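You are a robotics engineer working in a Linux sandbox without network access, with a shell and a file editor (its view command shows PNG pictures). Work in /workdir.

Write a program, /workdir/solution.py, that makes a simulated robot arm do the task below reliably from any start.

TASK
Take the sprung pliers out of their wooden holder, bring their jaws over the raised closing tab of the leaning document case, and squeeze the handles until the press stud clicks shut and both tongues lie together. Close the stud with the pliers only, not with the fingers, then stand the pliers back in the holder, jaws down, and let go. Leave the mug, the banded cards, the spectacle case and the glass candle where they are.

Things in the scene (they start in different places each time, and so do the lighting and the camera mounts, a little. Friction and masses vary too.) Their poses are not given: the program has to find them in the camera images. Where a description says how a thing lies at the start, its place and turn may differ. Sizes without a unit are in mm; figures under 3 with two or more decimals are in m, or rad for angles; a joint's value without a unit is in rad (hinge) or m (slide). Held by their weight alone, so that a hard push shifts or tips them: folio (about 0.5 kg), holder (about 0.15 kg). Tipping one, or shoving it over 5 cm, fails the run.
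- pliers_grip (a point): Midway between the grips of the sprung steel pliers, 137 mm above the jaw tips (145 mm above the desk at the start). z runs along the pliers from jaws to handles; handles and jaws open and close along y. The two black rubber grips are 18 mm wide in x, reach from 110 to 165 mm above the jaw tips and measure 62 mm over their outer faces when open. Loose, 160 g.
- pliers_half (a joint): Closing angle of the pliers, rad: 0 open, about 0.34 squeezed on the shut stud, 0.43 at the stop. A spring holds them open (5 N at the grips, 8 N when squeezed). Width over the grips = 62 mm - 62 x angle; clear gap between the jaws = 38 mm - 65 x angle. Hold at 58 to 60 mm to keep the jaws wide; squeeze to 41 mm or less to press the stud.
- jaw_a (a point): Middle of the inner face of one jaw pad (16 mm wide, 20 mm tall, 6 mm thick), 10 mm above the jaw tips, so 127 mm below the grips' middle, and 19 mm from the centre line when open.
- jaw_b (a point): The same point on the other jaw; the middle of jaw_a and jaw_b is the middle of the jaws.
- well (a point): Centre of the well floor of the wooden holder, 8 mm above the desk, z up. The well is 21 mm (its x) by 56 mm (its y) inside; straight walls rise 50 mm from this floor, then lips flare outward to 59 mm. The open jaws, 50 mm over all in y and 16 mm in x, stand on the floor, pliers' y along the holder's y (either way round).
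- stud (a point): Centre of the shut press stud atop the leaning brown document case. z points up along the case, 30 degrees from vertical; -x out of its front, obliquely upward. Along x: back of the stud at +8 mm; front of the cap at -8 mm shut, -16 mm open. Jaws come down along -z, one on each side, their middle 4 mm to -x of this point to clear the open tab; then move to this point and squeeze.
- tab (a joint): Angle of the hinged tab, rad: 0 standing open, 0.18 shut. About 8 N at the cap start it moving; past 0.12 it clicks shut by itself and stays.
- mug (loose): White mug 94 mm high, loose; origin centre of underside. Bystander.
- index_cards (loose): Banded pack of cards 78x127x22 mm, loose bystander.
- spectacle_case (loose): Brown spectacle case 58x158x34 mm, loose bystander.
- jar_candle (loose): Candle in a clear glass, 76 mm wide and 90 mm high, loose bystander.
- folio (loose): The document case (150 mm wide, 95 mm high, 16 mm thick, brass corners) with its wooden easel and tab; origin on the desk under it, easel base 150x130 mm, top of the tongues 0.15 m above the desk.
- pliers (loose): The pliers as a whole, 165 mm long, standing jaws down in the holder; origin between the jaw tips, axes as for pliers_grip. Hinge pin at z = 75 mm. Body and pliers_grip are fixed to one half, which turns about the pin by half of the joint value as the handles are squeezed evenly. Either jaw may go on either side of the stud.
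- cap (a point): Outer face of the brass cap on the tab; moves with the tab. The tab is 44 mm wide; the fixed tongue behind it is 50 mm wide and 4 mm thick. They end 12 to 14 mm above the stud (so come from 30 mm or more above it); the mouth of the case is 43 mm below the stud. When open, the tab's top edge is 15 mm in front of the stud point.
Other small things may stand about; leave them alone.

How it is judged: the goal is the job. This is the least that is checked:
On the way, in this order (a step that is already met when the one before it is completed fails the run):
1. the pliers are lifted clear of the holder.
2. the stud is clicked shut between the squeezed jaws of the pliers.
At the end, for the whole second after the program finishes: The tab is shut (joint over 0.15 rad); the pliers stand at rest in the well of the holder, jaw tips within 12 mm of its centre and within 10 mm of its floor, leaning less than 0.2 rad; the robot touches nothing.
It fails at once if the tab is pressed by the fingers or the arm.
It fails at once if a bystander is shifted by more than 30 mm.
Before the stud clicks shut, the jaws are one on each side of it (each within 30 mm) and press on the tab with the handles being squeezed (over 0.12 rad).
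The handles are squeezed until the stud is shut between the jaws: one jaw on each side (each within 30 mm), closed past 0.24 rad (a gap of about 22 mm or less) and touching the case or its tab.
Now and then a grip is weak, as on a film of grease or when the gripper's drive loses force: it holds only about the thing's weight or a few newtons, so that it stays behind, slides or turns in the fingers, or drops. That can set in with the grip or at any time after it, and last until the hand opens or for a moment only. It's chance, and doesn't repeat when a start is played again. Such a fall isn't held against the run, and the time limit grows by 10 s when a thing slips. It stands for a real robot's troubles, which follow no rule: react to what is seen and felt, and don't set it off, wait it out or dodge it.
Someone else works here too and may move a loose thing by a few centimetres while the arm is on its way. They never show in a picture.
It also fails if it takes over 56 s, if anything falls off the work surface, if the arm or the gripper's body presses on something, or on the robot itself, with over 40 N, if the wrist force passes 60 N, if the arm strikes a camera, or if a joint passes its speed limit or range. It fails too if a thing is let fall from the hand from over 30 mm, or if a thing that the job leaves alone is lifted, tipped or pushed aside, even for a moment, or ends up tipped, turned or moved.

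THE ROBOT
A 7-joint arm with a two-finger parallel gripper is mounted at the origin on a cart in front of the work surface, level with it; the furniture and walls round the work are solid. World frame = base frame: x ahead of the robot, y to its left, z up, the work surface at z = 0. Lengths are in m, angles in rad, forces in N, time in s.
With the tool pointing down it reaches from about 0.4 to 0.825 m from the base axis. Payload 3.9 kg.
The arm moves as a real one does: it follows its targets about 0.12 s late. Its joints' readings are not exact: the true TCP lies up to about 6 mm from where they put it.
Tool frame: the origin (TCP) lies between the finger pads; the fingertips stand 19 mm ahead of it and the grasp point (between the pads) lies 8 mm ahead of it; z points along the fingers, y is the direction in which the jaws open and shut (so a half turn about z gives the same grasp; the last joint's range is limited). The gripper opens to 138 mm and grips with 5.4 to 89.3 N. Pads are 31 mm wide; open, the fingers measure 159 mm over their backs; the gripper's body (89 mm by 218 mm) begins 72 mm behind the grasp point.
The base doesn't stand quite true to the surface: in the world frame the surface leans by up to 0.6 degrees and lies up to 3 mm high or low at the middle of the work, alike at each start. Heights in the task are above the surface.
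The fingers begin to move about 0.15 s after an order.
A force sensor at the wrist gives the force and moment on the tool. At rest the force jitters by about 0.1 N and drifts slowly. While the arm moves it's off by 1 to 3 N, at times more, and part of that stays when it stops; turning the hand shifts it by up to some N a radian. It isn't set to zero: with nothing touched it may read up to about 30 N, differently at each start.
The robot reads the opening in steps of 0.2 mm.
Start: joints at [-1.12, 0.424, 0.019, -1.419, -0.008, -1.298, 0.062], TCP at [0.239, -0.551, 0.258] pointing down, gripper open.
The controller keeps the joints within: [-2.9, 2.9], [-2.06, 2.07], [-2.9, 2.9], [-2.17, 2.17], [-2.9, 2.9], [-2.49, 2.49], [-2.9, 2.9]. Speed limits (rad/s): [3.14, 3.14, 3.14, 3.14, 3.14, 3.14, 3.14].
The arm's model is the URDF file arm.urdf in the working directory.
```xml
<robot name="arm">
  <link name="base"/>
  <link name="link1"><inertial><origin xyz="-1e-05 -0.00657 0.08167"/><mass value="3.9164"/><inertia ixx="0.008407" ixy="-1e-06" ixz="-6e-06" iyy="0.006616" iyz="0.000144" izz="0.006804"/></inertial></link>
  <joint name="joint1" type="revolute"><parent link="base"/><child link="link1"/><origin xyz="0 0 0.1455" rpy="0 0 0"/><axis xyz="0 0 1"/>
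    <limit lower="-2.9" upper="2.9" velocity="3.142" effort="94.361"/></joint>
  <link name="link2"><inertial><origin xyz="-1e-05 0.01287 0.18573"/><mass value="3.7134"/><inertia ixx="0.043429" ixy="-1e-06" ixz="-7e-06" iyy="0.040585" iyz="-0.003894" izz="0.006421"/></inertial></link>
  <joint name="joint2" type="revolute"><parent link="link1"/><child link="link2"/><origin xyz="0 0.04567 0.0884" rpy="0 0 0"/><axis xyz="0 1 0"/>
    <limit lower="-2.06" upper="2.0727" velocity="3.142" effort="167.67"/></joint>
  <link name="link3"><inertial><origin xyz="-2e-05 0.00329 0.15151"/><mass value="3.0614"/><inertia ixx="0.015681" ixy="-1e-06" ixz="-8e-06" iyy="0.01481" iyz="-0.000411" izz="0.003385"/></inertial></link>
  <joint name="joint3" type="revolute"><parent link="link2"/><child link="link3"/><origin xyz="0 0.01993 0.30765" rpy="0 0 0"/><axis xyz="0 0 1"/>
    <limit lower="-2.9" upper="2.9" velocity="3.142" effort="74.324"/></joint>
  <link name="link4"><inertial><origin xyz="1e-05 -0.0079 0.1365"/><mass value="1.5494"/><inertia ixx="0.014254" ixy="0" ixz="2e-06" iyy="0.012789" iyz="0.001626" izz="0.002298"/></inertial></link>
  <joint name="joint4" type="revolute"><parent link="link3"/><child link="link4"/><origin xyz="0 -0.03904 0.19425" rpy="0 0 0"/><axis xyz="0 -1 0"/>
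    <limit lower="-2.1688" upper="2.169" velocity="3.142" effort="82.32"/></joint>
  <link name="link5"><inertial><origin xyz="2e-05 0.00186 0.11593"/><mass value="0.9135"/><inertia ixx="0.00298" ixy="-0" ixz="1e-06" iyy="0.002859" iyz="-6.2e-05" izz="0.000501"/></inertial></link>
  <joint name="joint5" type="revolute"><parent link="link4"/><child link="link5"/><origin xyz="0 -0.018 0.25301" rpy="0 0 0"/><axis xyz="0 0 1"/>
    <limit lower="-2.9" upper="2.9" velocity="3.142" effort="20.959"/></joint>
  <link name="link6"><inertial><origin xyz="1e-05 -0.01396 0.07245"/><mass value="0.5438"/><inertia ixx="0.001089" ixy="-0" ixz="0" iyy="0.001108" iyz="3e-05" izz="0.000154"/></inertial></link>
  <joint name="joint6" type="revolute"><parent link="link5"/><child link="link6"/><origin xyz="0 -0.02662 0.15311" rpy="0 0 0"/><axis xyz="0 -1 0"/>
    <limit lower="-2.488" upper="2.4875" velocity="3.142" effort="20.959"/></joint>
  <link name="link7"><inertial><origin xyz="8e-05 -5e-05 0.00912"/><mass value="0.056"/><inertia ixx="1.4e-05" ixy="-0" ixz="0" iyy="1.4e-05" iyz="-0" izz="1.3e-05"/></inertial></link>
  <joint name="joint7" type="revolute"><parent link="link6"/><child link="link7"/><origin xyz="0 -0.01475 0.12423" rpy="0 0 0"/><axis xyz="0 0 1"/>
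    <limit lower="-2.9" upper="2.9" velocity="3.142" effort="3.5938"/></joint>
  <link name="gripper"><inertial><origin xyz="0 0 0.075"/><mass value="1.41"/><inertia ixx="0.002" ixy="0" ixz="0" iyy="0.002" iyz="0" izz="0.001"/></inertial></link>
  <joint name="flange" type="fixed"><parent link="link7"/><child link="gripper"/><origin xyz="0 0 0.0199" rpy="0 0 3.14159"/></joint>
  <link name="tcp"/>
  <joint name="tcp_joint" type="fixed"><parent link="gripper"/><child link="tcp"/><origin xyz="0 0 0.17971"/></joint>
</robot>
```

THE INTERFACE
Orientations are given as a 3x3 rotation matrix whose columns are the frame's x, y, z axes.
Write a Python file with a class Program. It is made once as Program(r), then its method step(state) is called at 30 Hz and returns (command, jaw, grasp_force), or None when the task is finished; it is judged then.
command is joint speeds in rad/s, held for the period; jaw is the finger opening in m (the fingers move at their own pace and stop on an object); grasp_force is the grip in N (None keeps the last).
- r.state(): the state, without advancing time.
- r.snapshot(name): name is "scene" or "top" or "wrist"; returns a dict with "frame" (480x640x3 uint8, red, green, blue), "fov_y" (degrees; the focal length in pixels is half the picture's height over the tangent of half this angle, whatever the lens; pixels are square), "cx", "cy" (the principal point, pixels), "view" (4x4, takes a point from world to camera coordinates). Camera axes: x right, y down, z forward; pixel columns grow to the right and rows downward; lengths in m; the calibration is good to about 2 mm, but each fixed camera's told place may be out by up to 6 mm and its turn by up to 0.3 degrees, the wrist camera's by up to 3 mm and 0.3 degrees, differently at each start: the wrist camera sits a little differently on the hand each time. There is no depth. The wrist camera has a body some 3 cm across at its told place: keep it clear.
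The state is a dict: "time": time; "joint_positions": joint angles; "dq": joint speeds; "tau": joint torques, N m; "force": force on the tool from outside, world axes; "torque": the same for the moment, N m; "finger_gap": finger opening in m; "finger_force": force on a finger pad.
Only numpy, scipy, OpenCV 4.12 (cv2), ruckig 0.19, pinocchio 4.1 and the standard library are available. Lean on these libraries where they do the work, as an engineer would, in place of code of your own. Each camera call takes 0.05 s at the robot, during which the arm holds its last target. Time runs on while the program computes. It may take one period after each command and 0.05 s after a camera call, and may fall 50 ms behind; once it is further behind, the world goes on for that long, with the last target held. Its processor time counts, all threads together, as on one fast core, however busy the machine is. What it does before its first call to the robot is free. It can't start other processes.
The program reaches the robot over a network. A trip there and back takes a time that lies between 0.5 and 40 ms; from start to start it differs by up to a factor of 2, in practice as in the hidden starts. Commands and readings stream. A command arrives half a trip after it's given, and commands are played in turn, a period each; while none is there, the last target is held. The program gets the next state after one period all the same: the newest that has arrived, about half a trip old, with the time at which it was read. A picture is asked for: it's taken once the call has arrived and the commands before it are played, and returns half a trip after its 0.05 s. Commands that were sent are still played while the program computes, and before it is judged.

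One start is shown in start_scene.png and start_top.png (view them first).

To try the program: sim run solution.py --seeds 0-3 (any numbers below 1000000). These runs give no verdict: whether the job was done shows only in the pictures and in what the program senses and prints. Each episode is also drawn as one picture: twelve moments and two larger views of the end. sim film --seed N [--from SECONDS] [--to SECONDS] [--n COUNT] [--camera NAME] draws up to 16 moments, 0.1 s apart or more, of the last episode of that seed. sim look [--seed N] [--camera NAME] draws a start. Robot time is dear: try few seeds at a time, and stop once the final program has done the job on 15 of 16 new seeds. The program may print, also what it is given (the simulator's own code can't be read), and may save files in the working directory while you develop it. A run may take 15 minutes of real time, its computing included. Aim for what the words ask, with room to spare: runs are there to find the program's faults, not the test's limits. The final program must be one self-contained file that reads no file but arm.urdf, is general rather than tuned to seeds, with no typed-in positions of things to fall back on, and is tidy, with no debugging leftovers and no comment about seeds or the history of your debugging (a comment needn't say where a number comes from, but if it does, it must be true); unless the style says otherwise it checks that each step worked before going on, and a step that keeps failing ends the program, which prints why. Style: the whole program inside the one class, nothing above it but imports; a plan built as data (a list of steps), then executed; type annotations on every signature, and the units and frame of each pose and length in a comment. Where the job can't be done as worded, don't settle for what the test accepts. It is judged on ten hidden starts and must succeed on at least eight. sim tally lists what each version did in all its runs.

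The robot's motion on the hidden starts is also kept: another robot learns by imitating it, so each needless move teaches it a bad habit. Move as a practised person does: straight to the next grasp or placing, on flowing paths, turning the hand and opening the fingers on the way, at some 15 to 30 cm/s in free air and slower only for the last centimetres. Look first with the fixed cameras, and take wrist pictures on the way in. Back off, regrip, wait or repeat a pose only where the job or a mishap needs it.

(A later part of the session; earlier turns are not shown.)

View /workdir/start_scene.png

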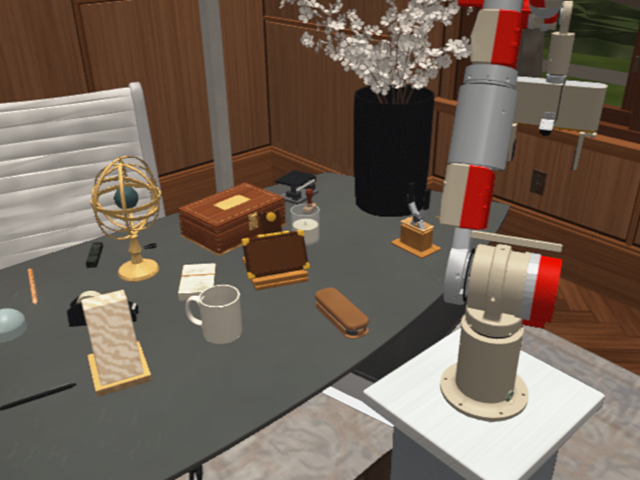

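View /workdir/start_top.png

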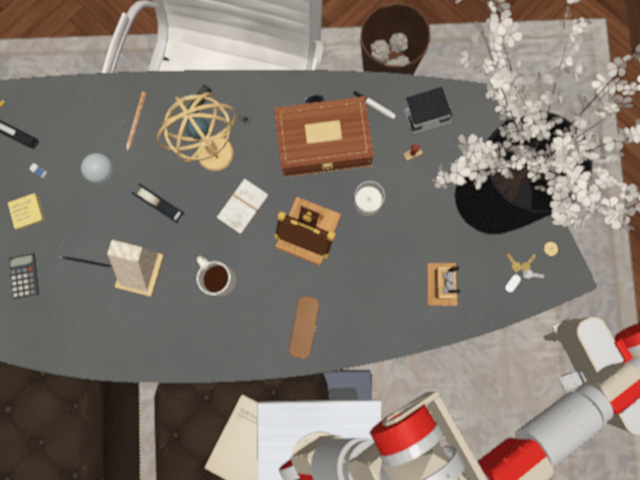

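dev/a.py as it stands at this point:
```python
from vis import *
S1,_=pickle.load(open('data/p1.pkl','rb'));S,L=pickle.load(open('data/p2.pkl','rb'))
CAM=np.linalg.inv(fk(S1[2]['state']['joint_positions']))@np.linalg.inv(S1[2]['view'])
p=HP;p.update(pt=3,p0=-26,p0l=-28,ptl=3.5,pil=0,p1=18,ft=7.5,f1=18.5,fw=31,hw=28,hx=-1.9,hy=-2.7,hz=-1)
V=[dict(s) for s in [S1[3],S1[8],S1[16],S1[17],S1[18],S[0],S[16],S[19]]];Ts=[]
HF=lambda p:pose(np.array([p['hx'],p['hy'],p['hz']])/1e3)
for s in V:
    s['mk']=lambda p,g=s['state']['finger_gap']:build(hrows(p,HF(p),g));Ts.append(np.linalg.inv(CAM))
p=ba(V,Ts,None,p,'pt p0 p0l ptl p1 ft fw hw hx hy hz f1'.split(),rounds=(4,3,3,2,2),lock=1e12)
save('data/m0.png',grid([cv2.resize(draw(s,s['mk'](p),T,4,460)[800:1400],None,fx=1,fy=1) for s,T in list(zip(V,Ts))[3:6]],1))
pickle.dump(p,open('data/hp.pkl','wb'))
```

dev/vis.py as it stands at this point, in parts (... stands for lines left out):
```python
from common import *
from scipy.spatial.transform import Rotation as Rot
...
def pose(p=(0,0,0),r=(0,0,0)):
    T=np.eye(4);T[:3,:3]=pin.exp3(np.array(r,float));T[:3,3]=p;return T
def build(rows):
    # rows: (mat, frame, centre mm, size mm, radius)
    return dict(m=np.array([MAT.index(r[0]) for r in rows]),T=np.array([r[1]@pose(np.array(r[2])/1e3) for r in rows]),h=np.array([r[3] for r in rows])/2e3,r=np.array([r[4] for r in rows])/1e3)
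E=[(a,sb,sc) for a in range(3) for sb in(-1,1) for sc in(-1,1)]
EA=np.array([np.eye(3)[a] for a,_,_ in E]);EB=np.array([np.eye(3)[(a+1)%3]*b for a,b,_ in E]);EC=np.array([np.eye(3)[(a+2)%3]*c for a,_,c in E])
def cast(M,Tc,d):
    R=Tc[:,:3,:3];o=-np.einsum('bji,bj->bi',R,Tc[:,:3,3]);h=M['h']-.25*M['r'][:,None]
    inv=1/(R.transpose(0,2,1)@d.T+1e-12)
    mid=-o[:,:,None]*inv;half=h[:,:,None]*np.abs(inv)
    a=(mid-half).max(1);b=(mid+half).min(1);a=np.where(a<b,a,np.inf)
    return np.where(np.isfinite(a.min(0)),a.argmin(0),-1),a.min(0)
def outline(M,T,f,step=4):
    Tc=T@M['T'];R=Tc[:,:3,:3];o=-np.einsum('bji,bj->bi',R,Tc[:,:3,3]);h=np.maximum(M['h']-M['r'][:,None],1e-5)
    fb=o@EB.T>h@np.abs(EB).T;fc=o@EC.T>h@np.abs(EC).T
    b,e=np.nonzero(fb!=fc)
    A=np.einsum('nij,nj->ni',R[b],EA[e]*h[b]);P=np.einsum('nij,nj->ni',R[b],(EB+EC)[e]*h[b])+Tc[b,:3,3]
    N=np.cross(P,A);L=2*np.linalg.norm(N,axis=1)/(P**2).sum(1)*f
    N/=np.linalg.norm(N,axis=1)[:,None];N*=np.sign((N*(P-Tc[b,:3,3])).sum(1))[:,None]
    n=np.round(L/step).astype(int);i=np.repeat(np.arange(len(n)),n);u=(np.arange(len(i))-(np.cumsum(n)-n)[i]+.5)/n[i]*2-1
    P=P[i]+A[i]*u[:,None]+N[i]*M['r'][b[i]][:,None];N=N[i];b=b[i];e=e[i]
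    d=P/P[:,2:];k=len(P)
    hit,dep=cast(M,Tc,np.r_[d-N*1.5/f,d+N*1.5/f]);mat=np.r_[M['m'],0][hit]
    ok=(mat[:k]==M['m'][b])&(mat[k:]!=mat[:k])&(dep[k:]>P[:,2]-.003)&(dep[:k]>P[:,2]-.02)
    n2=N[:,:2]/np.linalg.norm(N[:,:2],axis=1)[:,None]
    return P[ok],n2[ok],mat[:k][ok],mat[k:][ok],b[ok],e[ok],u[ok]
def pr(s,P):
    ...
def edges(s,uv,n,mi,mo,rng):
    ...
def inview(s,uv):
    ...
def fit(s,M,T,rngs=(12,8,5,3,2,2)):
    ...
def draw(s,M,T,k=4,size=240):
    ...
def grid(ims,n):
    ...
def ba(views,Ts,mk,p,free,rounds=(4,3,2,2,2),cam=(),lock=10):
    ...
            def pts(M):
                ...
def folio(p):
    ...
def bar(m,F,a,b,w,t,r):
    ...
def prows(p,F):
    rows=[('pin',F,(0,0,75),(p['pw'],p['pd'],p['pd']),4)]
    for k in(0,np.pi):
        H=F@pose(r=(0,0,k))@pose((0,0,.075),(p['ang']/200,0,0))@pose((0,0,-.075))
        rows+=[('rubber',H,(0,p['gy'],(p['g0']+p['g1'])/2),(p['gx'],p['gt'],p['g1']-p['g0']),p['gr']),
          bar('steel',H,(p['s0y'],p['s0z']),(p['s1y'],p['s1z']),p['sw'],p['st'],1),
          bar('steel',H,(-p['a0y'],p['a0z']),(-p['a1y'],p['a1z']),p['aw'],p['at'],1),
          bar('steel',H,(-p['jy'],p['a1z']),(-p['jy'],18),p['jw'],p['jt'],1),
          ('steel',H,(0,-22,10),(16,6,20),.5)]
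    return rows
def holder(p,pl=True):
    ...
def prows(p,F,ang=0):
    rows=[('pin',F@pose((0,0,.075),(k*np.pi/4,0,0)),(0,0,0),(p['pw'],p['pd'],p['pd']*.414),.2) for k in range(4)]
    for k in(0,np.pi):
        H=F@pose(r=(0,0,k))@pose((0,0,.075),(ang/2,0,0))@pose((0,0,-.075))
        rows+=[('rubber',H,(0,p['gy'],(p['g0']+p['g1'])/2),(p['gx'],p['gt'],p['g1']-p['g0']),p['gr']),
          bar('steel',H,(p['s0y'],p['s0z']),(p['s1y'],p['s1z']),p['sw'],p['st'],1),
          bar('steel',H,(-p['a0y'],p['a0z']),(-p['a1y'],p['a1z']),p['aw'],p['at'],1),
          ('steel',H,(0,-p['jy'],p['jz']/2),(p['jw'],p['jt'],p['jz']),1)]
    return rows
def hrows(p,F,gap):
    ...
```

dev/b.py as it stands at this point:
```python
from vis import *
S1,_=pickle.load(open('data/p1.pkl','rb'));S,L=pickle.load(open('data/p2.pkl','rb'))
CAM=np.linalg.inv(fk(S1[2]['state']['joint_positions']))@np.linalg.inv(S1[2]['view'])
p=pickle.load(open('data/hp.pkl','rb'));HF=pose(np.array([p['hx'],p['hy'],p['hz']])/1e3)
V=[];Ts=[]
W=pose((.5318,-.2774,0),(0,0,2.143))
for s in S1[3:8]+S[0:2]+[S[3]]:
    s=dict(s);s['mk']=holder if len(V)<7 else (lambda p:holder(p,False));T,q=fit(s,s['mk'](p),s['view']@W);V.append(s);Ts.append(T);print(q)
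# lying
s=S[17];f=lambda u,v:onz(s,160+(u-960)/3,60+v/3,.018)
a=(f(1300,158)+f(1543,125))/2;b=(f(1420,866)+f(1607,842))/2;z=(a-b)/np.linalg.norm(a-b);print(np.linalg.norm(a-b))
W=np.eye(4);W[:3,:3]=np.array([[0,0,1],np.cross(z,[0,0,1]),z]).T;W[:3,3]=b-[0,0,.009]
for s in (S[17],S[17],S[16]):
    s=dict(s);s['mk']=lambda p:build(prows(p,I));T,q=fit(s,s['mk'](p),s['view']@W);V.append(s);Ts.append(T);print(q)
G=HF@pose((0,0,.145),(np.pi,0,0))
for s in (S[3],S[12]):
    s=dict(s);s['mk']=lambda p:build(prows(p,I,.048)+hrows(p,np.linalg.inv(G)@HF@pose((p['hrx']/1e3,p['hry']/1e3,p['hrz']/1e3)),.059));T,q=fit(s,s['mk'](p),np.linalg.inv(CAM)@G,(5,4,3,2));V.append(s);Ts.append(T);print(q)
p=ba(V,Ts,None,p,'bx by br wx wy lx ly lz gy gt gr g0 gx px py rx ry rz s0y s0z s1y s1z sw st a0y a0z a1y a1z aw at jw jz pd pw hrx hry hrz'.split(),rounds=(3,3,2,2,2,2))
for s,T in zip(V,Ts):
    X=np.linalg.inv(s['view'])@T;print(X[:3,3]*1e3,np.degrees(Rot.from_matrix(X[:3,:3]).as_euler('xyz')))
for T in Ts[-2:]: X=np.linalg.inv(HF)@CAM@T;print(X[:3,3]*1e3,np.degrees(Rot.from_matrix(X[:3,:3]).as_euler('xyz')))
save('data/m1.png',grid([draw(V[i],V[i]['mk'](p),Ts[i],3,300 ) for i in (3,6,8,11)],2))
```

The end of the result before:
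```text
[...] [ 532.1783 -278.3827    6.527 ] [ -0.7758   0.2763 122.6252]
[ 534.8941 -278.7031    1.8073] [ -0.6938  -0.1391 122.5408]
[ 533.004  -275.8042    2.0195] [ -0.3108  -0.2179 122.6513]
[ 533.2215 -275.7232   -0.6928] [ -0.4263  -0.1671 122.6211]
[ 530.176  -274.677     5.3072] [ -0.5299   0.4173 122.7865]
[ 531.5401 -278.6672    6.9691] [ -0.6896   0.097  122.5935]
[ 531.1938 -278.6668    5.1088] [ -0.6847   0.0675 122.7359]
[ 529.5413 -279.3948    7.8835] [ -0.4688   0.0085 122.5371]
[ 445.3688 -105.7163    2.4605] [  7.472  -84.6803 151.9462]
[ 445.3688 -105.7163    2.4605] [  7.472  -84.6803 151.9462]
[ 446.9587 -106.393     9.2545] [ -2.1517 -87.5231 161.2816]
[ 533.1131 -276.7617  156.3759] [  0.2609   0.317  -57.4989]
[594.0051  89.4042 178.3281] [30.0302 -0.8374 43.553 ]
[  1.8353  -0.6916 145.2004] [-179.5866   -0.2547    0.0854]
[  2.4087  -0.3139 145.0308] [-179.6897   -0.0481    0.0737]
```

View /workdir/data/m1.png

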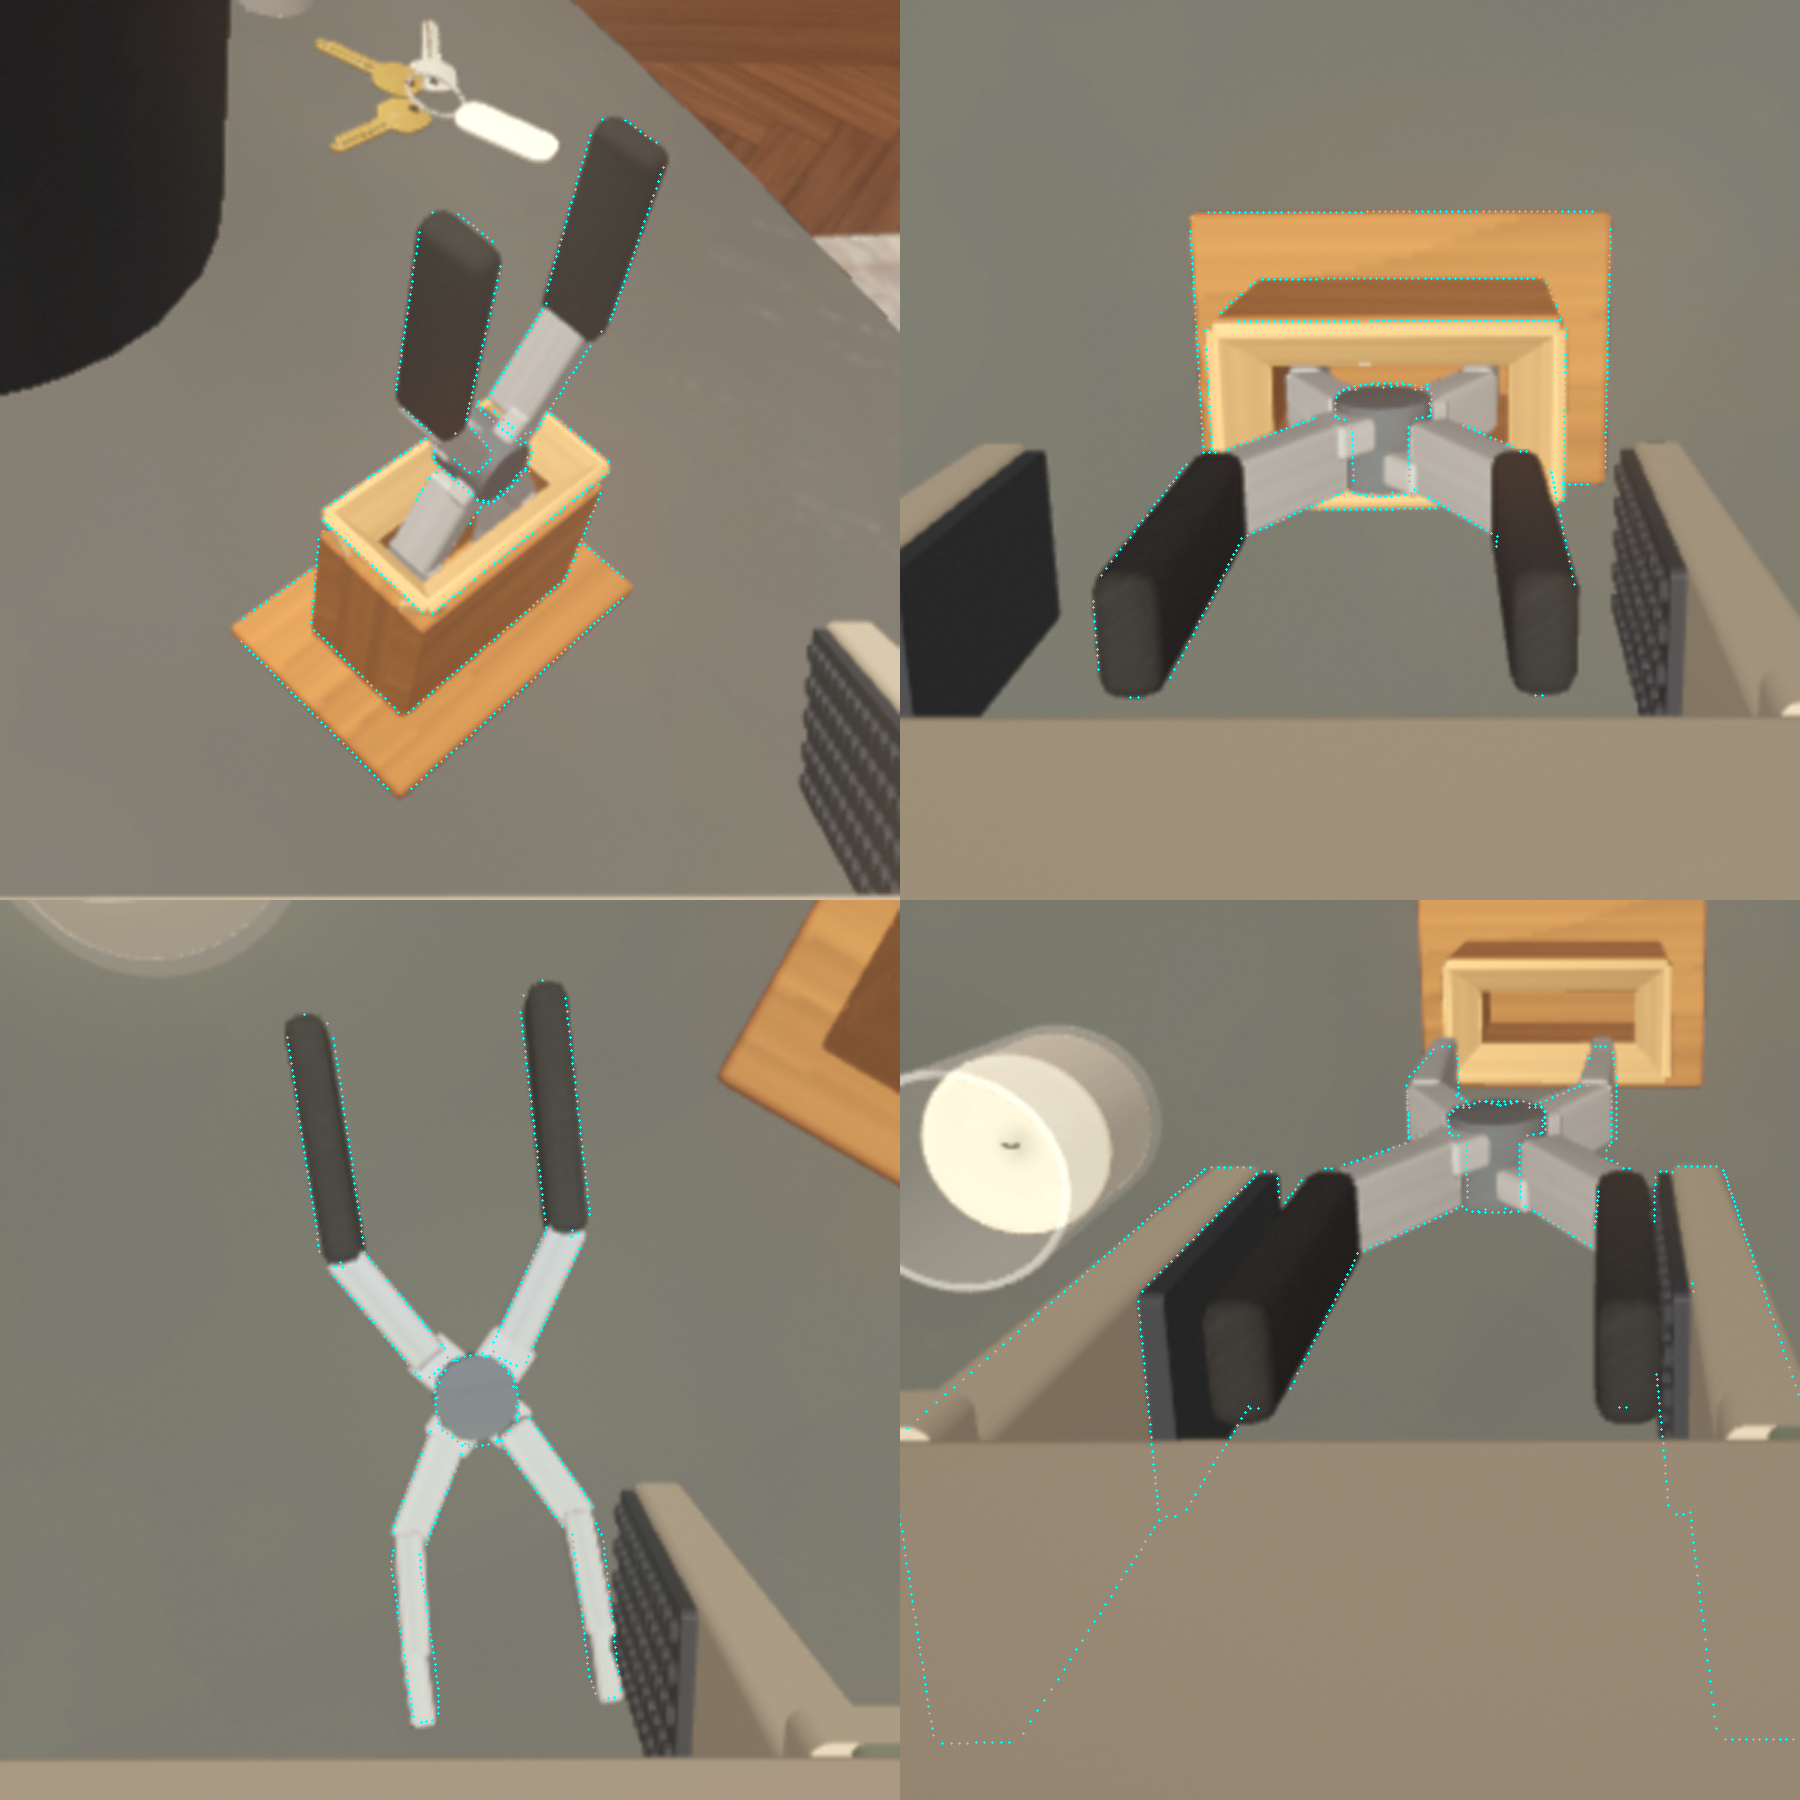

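```bash
cd /workdir; python3 - <<'E'
s=open('dev/vis.py').read()
s=s.replace("def cast(M,Tc,d):","def cast(M,Tc,d,own):").replace("a=np.where(a<b,a,np.inf)\n","a=np.where(a<b,a,np.inf);a[own,np.arange(len(d))]=np.inf\n")
i=s.index("    hit,dep=cast(");j=s.index("def pr(")
s=s[:i]+'''    hit,dep=cast(M,Tc,d+N*1./f,b);mat=np.r_[M['m'],0][hit]
    ok=(mat!=M['m'][b])&(dep>P[:,2]-.001)
    n2=N[:,:2]/np.linalg.norm(N[:,:2],axis=1)[:,None]
    return P[ok],n2[ok],M['m'][b][ok],mat[ok],b[ok],e[ok],u[ok]
'''+s[j:]
s=s.replace("""          ('steel',H,(0,-p['jy'],p['jz']/2),(p['jw'],p['jt'],p['jz']),1)]""","""          bar('steel',H,(-p['m0y'],p['jz']),(-p['m1y'],17),p['jw'],p['mt'],1),
          ('steel',H,(0,-22,10),(16,6,20),1)]""")
open('dev/vis.py','w').write(s)
s=open('dev/b.py').read()
s=s.replace("V=[];Ts=[]","V=[];Ts=[];p.update(m0y=20,m1y=22,mt=7,a1y=20,jw=14,pd=19,pw=19,by=110,p0l=-29,ptl=3,pt=3,p0=-29)").replace("'bx by br","'m0y m1y mt g1 bx").replace(" hrx hry hrz'","'").replace("(S[3],S[12])","(S[3],S[12],S[7],S[11])")
s=s.replace("s['mk']=lambda p:build(prows(p,I,.048)+hrows(p,np.linalg.inv(G)@HF@pose((p['hrx']/1e3,p['hry']/1e3,p['hrz']/1e3)),.059))","s['mk']=lambda p:build(prows(p,I,.048))").replace("Ts[-2:]","Ts[-4:]")
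open('dev/b.py','w').write(s)
E
python3 dev/b.py
```

View /workdir/data/m1.png

```text
0.8243727598566308
0.7634408602150538
0.8374558303886925
0.75
0.7018867924528301
0.743859649122807
0.6626506024096386
0.7911392405063291
0.1628652909436853
0.5846153846153846
0.5846153846153846
0.625
0.41968911917098445
0.37305699481865284
0.3567567567567568
0.35751295336787564
mad 0.2501162910961776 4174 {}
{'bx': 74.6, 'by': 110.0, 'bz': 8.0, 'br': 1.0, 'wx': 41.5, 'wy': 76.4, 'wz': 58.0, 'lx': 42.2, 'ly': 77.2, 'lz': 69.0, 'lh': 3.0, 'gy': 26.8, 'gt': 9.5, 'gr': 3.5, 'g0': 108.9, 'g1': 166.6, 'gx': 17.9, 'px': 0.5, 'py': 0.8, 'rx': 0.4, 'ry': -0.4, 'rz': -0.2, 's0y': 7.6, 's0z': 82.0, 's1y': 26.7, 's1z': 111.9, 'sw': 14.0, 'st': 8.4, 'a0y': 7.5, 'a0z': 67.4, 'a1y': 20.4, 'a1z': 43.7, 'aw': 14.3, 'at': 8.6, 'jw': 13.4, 'jy': 22.0, 'jt': 6.0, 'pd': 19.2, 'pw': 18.0, 'ang': 0.0, 'jz': 47.6, 'pt': 3.0, 'pi': 0.0, 'p0': -29.0, 'p1': 20.0, 'hw': 28.9, 'ft': 7.9, 'f1': 19.5, 'fw': 30.8, 'hx': -1.8, 'hy': -2.6, 'hz': -2.6, 'hrx': 0.0, 'hry': 0.0, 'hrz': 0.0, 'p0l': -29.0, 'ptl': 3.0, 'pil': 0.0, 'm0y': 20.2, 'm1y': 22.0, 'mt': 6.2}
[ 532.3248 -277.9113   -0.9167] [ -0.5415   0.5326 122.6589]
[ 531.6234 -277.7026   -5.8162] [ -1.1956   0.5334 122.4388]
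[ 529.9519 -276.5563   -5.0055] [ -0.8935   0.1849 122.6456]
[ 531.4315 -279.3906   -7.3374] [ -1.1139  -0.6911 122.7875]
[ 531.509  -276.3968   -2.7434] [ -0.382   -0.0831 122.801 ]
[ 531.1263 -277.4931   -0.8115] [ -0.534    0.476  122.5941]
[ 530.7942 -277.4853   -1.1693] [ -0.469    0.5382 122.6844]
[ 529.154  -278.1988   -1.6046] [ -0.3092   0.3111 122.4571]
[ 445.4538 -105.6839    7.263 ] [117.5824 -89.1574  41.7928]
[ 445.4538 -105.6839    7.263 ] [117.5824 -89.1574  41.7928]
[ 444.8303 -105.1535    6.8397] [ -72.5446  -89.178  -128.2964]
[ 534.6236 -277.3452  151.8164] [  0.5465  -1.4621 -58.0674]
[591.113   93.14   173.6043] [30.5614 -1.8936 42.0074]
[571.5641 116.8071 132.7641] [30.5989 -1.8911 42.4603]
[574.031  113.9965 130.2816] [30.5288 -1.9655 42.3611]
[  3.1454  -1.6621 149.756 ] [-179.3004    1.523     0.6586]
[  2.8145  -2.0502 151.4694] [-179.1839    1.6354    0.8917]
[  2.5696  -2.0626 151.1788] [-179.1443    1.5088    0.7749]
[  2.7402  -2.0493 151.5105] [-179.1998    1.6377    0.7865]
```

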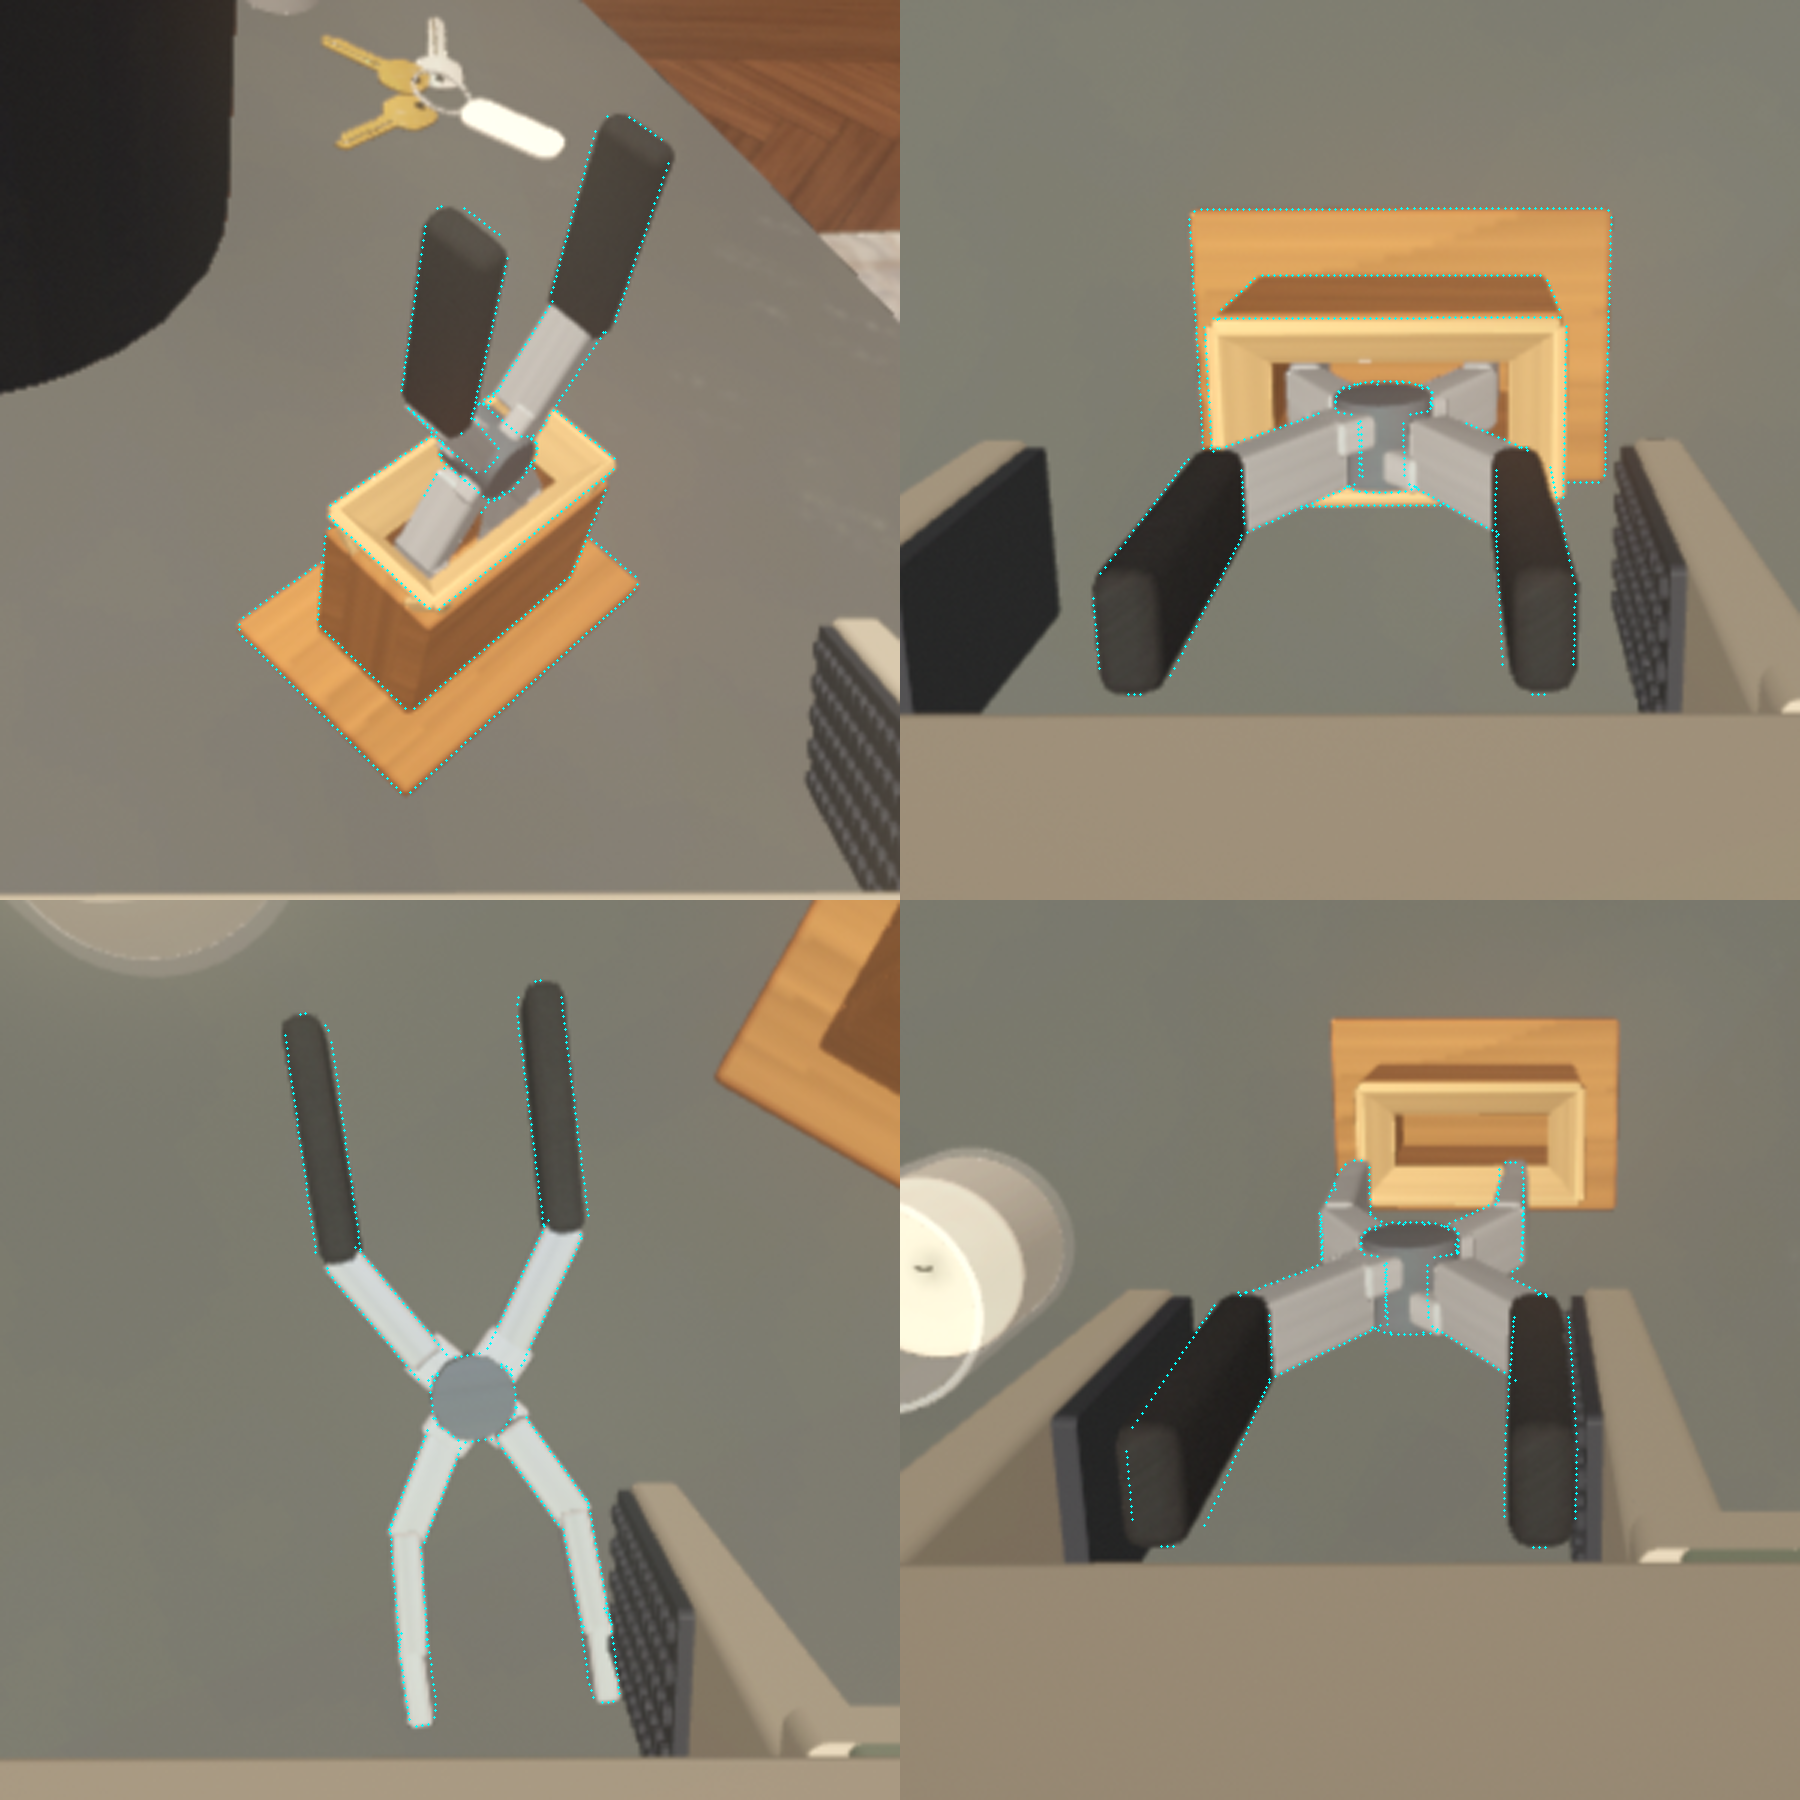

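```bash
cd /workdir; python3 - <<'E'
s=open('dev/vis.py').read()
s=s.replace("""        rows+=[('rubber',H,(0,p['gy'],(p['g0']+p['g1'])/2),(p['gx'],p['gt'],p['g1']-p['g0']),p['gr']),
          bar('steel',H,(p['s0y'],p['s0z']),(p['s1y'],p['s1z']),p['sw'],p['st'],1),
          bar('steel',H,(-p['a0y'],p['a0z']),(-p['a1y'],p['a1z']),p['aw'],p['at'],1),
          bar('steel',H,(-p['m0y']""","""        rows+=[bar('rubber',H,(p['gy']-p['sp'],p['g0']),(p['gy']+p['sp'],p['g1']),p['gx'],p['gt'],p['gr']),
          bar('steel',H,(p['s0y'],p['s0z']),(p['s1y'],p['s1z']),p['sw'],p['st'],1),
          bar('steel',H,(-p['a0y'],p['a0z']),(-p['a1y'],p['a1z']),p['aw'],p['at'],1),
          bar('steel',H,(-p['m0y']""")
open('dev/vis.py','w').write(s)
s=open('dev/b.py').read()
s=s.replace("p.update(m0y","p.update(sp=.8,gy=26.5,gt=9,s0y=9,s0z=85,br=2,bx=74.5,m0y").replace("'m0y m1y mt g1 bx","'sp m0y m1y mt bx by br").replace(" s0z "," ").replace(" g0 "," ")
s=s.replace("s['mk']=lambda p:build(prows(p,I,.048))","s['mk']=lambda p:build(prows(p,I,p['ang']/100))").replace("pd pw'","pd pw ang'").replace("p.update(sp","p.update(ang=4.8,sp")
open('dev/b.py','w').write(s)
E
python3 dev/b.py
```

View /workdir/data/m1.png

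```text
0.895910780669145
0.9148148148148149
0.8802816901408451
0.8552188552188552
0.8352490421455939
0.8136200716845878
0.7771084337349398
0.8152866242038217
0.1628652909436853
0.7607843137254902
0.7607843137254902
0.8049792531120332
0.6808510638297872
0.5372340425531915
0.5187165775401069
0.48936170212765956
mad 0.1587965668454759 4238 {}
{'bx': 75.2, 'by': 110.4, 'bz': 8.0, 'br': 4.7, 'wx': 41.6, 'wy': 75.6, 'wz': 58.0, 'lx': 41.9, 'ly': 76.7, 'lz': 68.8, 'lh': 3.0, 'gy': 26.5, 'gt': 9.0, 'gr': 3.1, 'g0': 110.0, 'g1': 165.0, 'gx': 17.9, 'px': 0.1, 'py': 0.2, 'rx': 0.1, 'ry': 0.0, 'rz': -0.1, 's0y': 9.4, 's0z': 85.0, 's1y': 26.1, 's1z': 110.6, 'sw': 13.8, 'st': 8.4, 'a0y': 7.4, 'a0z': 67.3, 'a1y': 20.3, 'a1z': 43.7, 'aw': 14.2, 'at': 8.5, 'jw': 13.8, 'jy': 22.0, 'jt': 6.0, 'pd': 19.0, 'pw': 17.8, 'ang': 5.0, 'jz': 48.0, 'pt': 3.0, 'pi': 0.0, 'p0': -29.0, 'p1': 20.0, 'hw': 28.9, 'ft': 7.9, 'f1': 19.5, 'fw': 30.8, 'hx': -1.8, 'hy': -2.6, 'hz': -2.6, 'hrx': 0.0, 'hry': 0.0, 'hrz': 0.0, 'p0l': -29.0, 'ptl': 3.0, 'pil': 0.0, 'sp': 0.8, 'm0y': 20.1, 'm1y': 21.8, 'mt': 6.1}
[ 532.2887 -277.7585   -0.1713] [ -0.6151   0.3845 122.666 ]
[ 532.7301 -278.0612   -2.9438] [ -1.1002   0.2616 122.4774]
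[ 531.0404 -276.0544   -2.3841] [ -0.9266  -0.0702 122.5624]
[ 532.2344 -277.776    -4.1871] [ -0.861   -0.4922 122.734 ]
[ 531.2398 -275.9413   -0.913 ] [ -0.5097  -0.0817 122.8387]
[ 531.1981 -277.5624    0.4942] [ -0.6315   0.3725 122.5877]
[ 530.9135 -277.6229    0.4384] [ -0.6215   0.3729 122.6506]
[ 529.192  -278.2412    0.2328] [ -0.4423   0.1035 122.4383]
[ 445.8284 -105.8107    8.7102] [ 43.3268 -89.4865 116.08  ]
[ 445.8284 -105.8107    8.7102] [ 43.3268 -89.4865 116.08  ]
[ 445.9769 -105.7111    8.359 ] [ -57.7544  -88.8709 -143.0722]
[ 534.4276 -278.3829  155.2902] [  0.1723  -1.3177 -57.7747]
[593.8563  91.6155 176.7818] [30.1559 -1.7995 42.24  ]
[574.2493 115.3539 135.8633] [30.1755 -1.7788 42.6625]
[576.7949 112.3419 133.66  ] [30.1403 -1.7629 42.5934]
[  3.9104  -0.9289 146.2832] [-179.6749    1.3793    0.3655]
[  3.8008  -1.0162 147.238 ] [-179.5861    1.4384    0.7365]
[  3.5498  -1.0648 147.0593] [-179.5642    1.311     0.6551]
[  3.6417  -1.0164 147.0483] [-179.5833    1.3466    0.6853]
```

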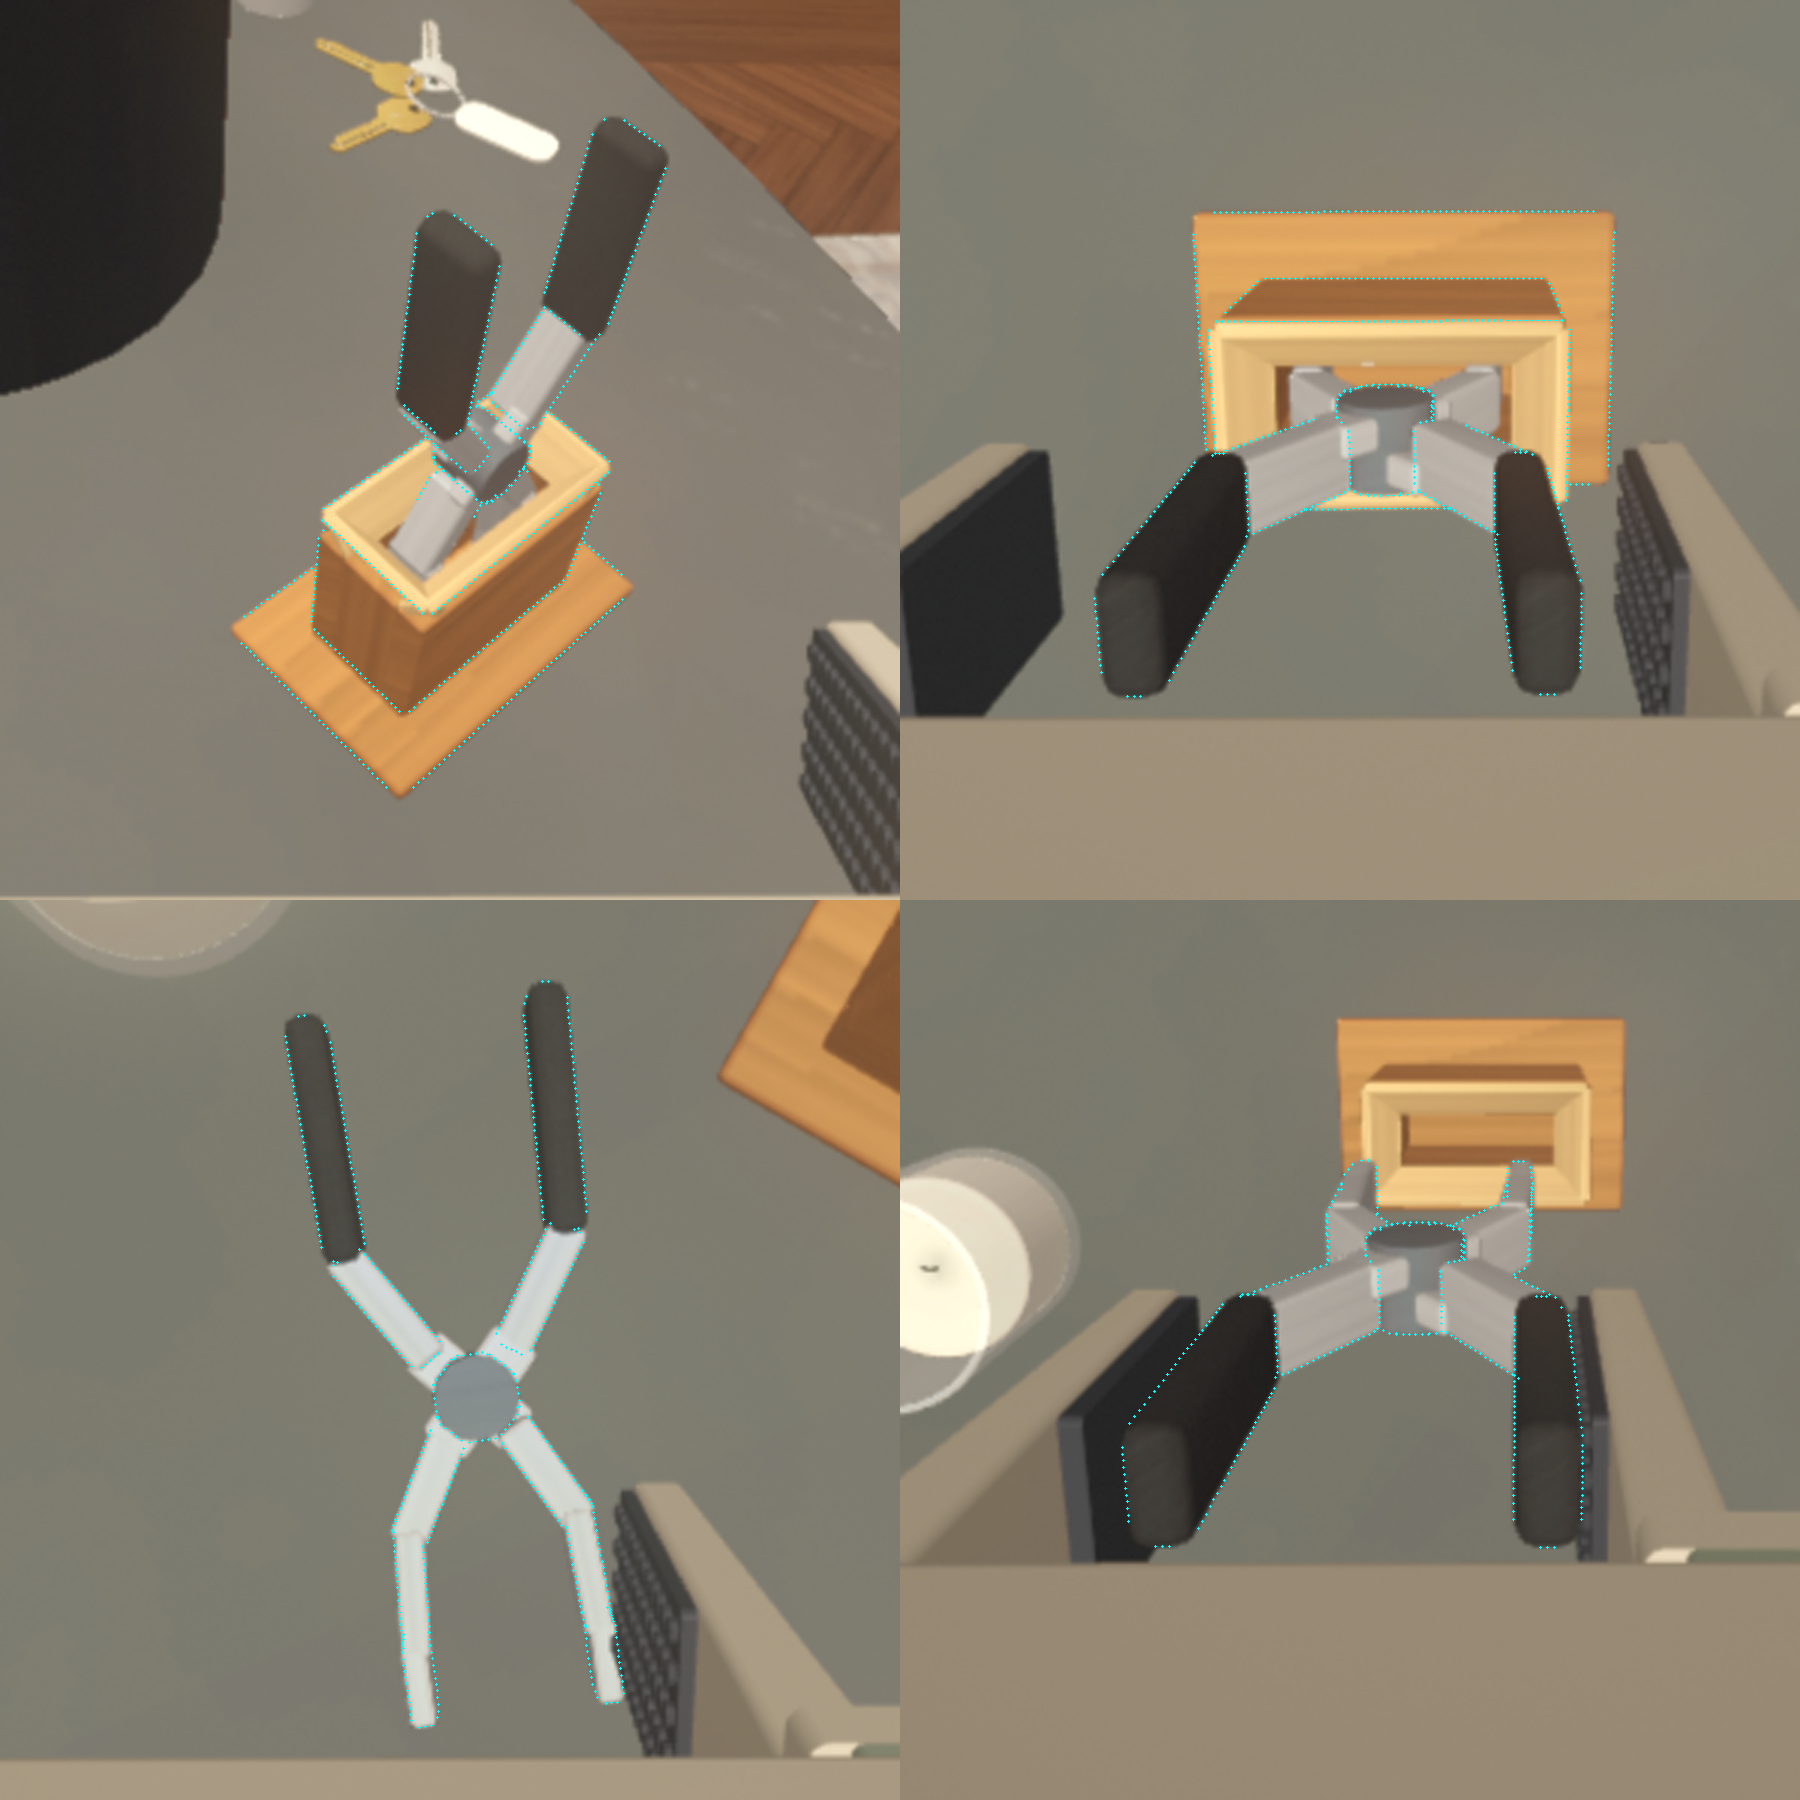

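```bash
cd /workdir; cat > dev/a.py <<'E'
from vis import *
S,L=pickle.load(open('data/p1.pkl','rb'))
p=FP;p.update({'bz': 11.0, 'br': 2.3, 'lx': -68.2, 'lz': 18.2, 'lw': 9.0, 'lh': 11.6, 'sx': 21.7, 'sz': 136.5, 'cx': 1.4, 'ct': 15.0, 'cr': 4.8, 'kx': 1.0, 'ky': 67.3, 'kz': -50.3, 'kz2': -129.6, 'kw': 17.7, 'kt': 17.1, 'kr': 4.3, 'px': -7.8, 'pw': 133.7, 'ph': 73.6, 'tt': 14.6, 'ax': -4.5, 'az': -44.3, 'at': 12.3, 'nx': -8.1, 'ny': 30.3, 'nz': -42.1, 'nl': 16.4, 'nd': 6.1})
V=[S[i] for i in range(8,16)];W=pose((.5732,.1241,0),(0,0,-.8025));Ts=[fit(s,folio(p),s['view']@W)[0] for s in V]
p=ba(V,Ts,folio,p,[k for k in FP if k not in('bx','by','tx','tilt','tt','az')],rounds=(3,2,2,2,2,2,2))
E
python3 dev/a.py; mkdir -p data/look; for s in $(seq 15 62); do f=$(sim look --seed $s --camera top | cut -d' ' -f2); mv $f data/look/$s.png; done; for i in $(seq 5 16); do cp pics/look_$i.png data/look/$((i-2)).png; done; ls data/look | wc -l; sim tally
```

```text
mad 0.13733174486088257 3050 {}
{'bx': 150.0, 'by': 130.0, 'bz': 11.3, 'br': 2.8, 'lx': -68.2, 'lz': 18.4, 'lw': 9.0, 'lh': 11.7, 'sx': 21.6, 'sz': 136.5, 'tilt': 30.0, 'cx': 1.4, 'cw': 150.3, 'ct': 15.0, 'ch': 94.8, 'cz': -90.3, 'cr': 4.8, 'kx': 1.0, 'ky': 67.3, 'kz': -50.2, 'kz2': -129.3, 'kw': 17.6, 'kt': 17.1, 'kr': 4.3, 'px': -7.6, 'pw': 133.5, 'ph': 74.1, 'tx': 3.0, 'tt': 14.6, 'ax': -4.5, 'az': -44.3, 'at': 12.3, 'nx': -8.1, 'ny': 30.2, 'nz': -42.1, 'nl': 16.4, 'nd': 6.1}
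60
version 1, dev/probe0.py: 2 runs, on seeds 0-1; peak wrist force 3 N, highest fall 0 mm, largest shift of a thing to be left alone 0 mm
version 2, dev/probe1.py: 1 runs, on seeds 1; peak wrist force 11 N, highest fall 0 mm, largest shift of a thing to be left alone 0 mm
version 3, dev/probe2.py: 1 runs, on seeds 1; peak wrist force 16 N, highest fall 1 mm, largest shift of a thing to be left alone 2 mm
version 4, dev/probe2.py: 1 runs, on seeds 1; peak wrist force 7 N, highest fall 1 mm, largest shift of a thing to be left alone 2 mm
The program as it stands hasn't run.
```

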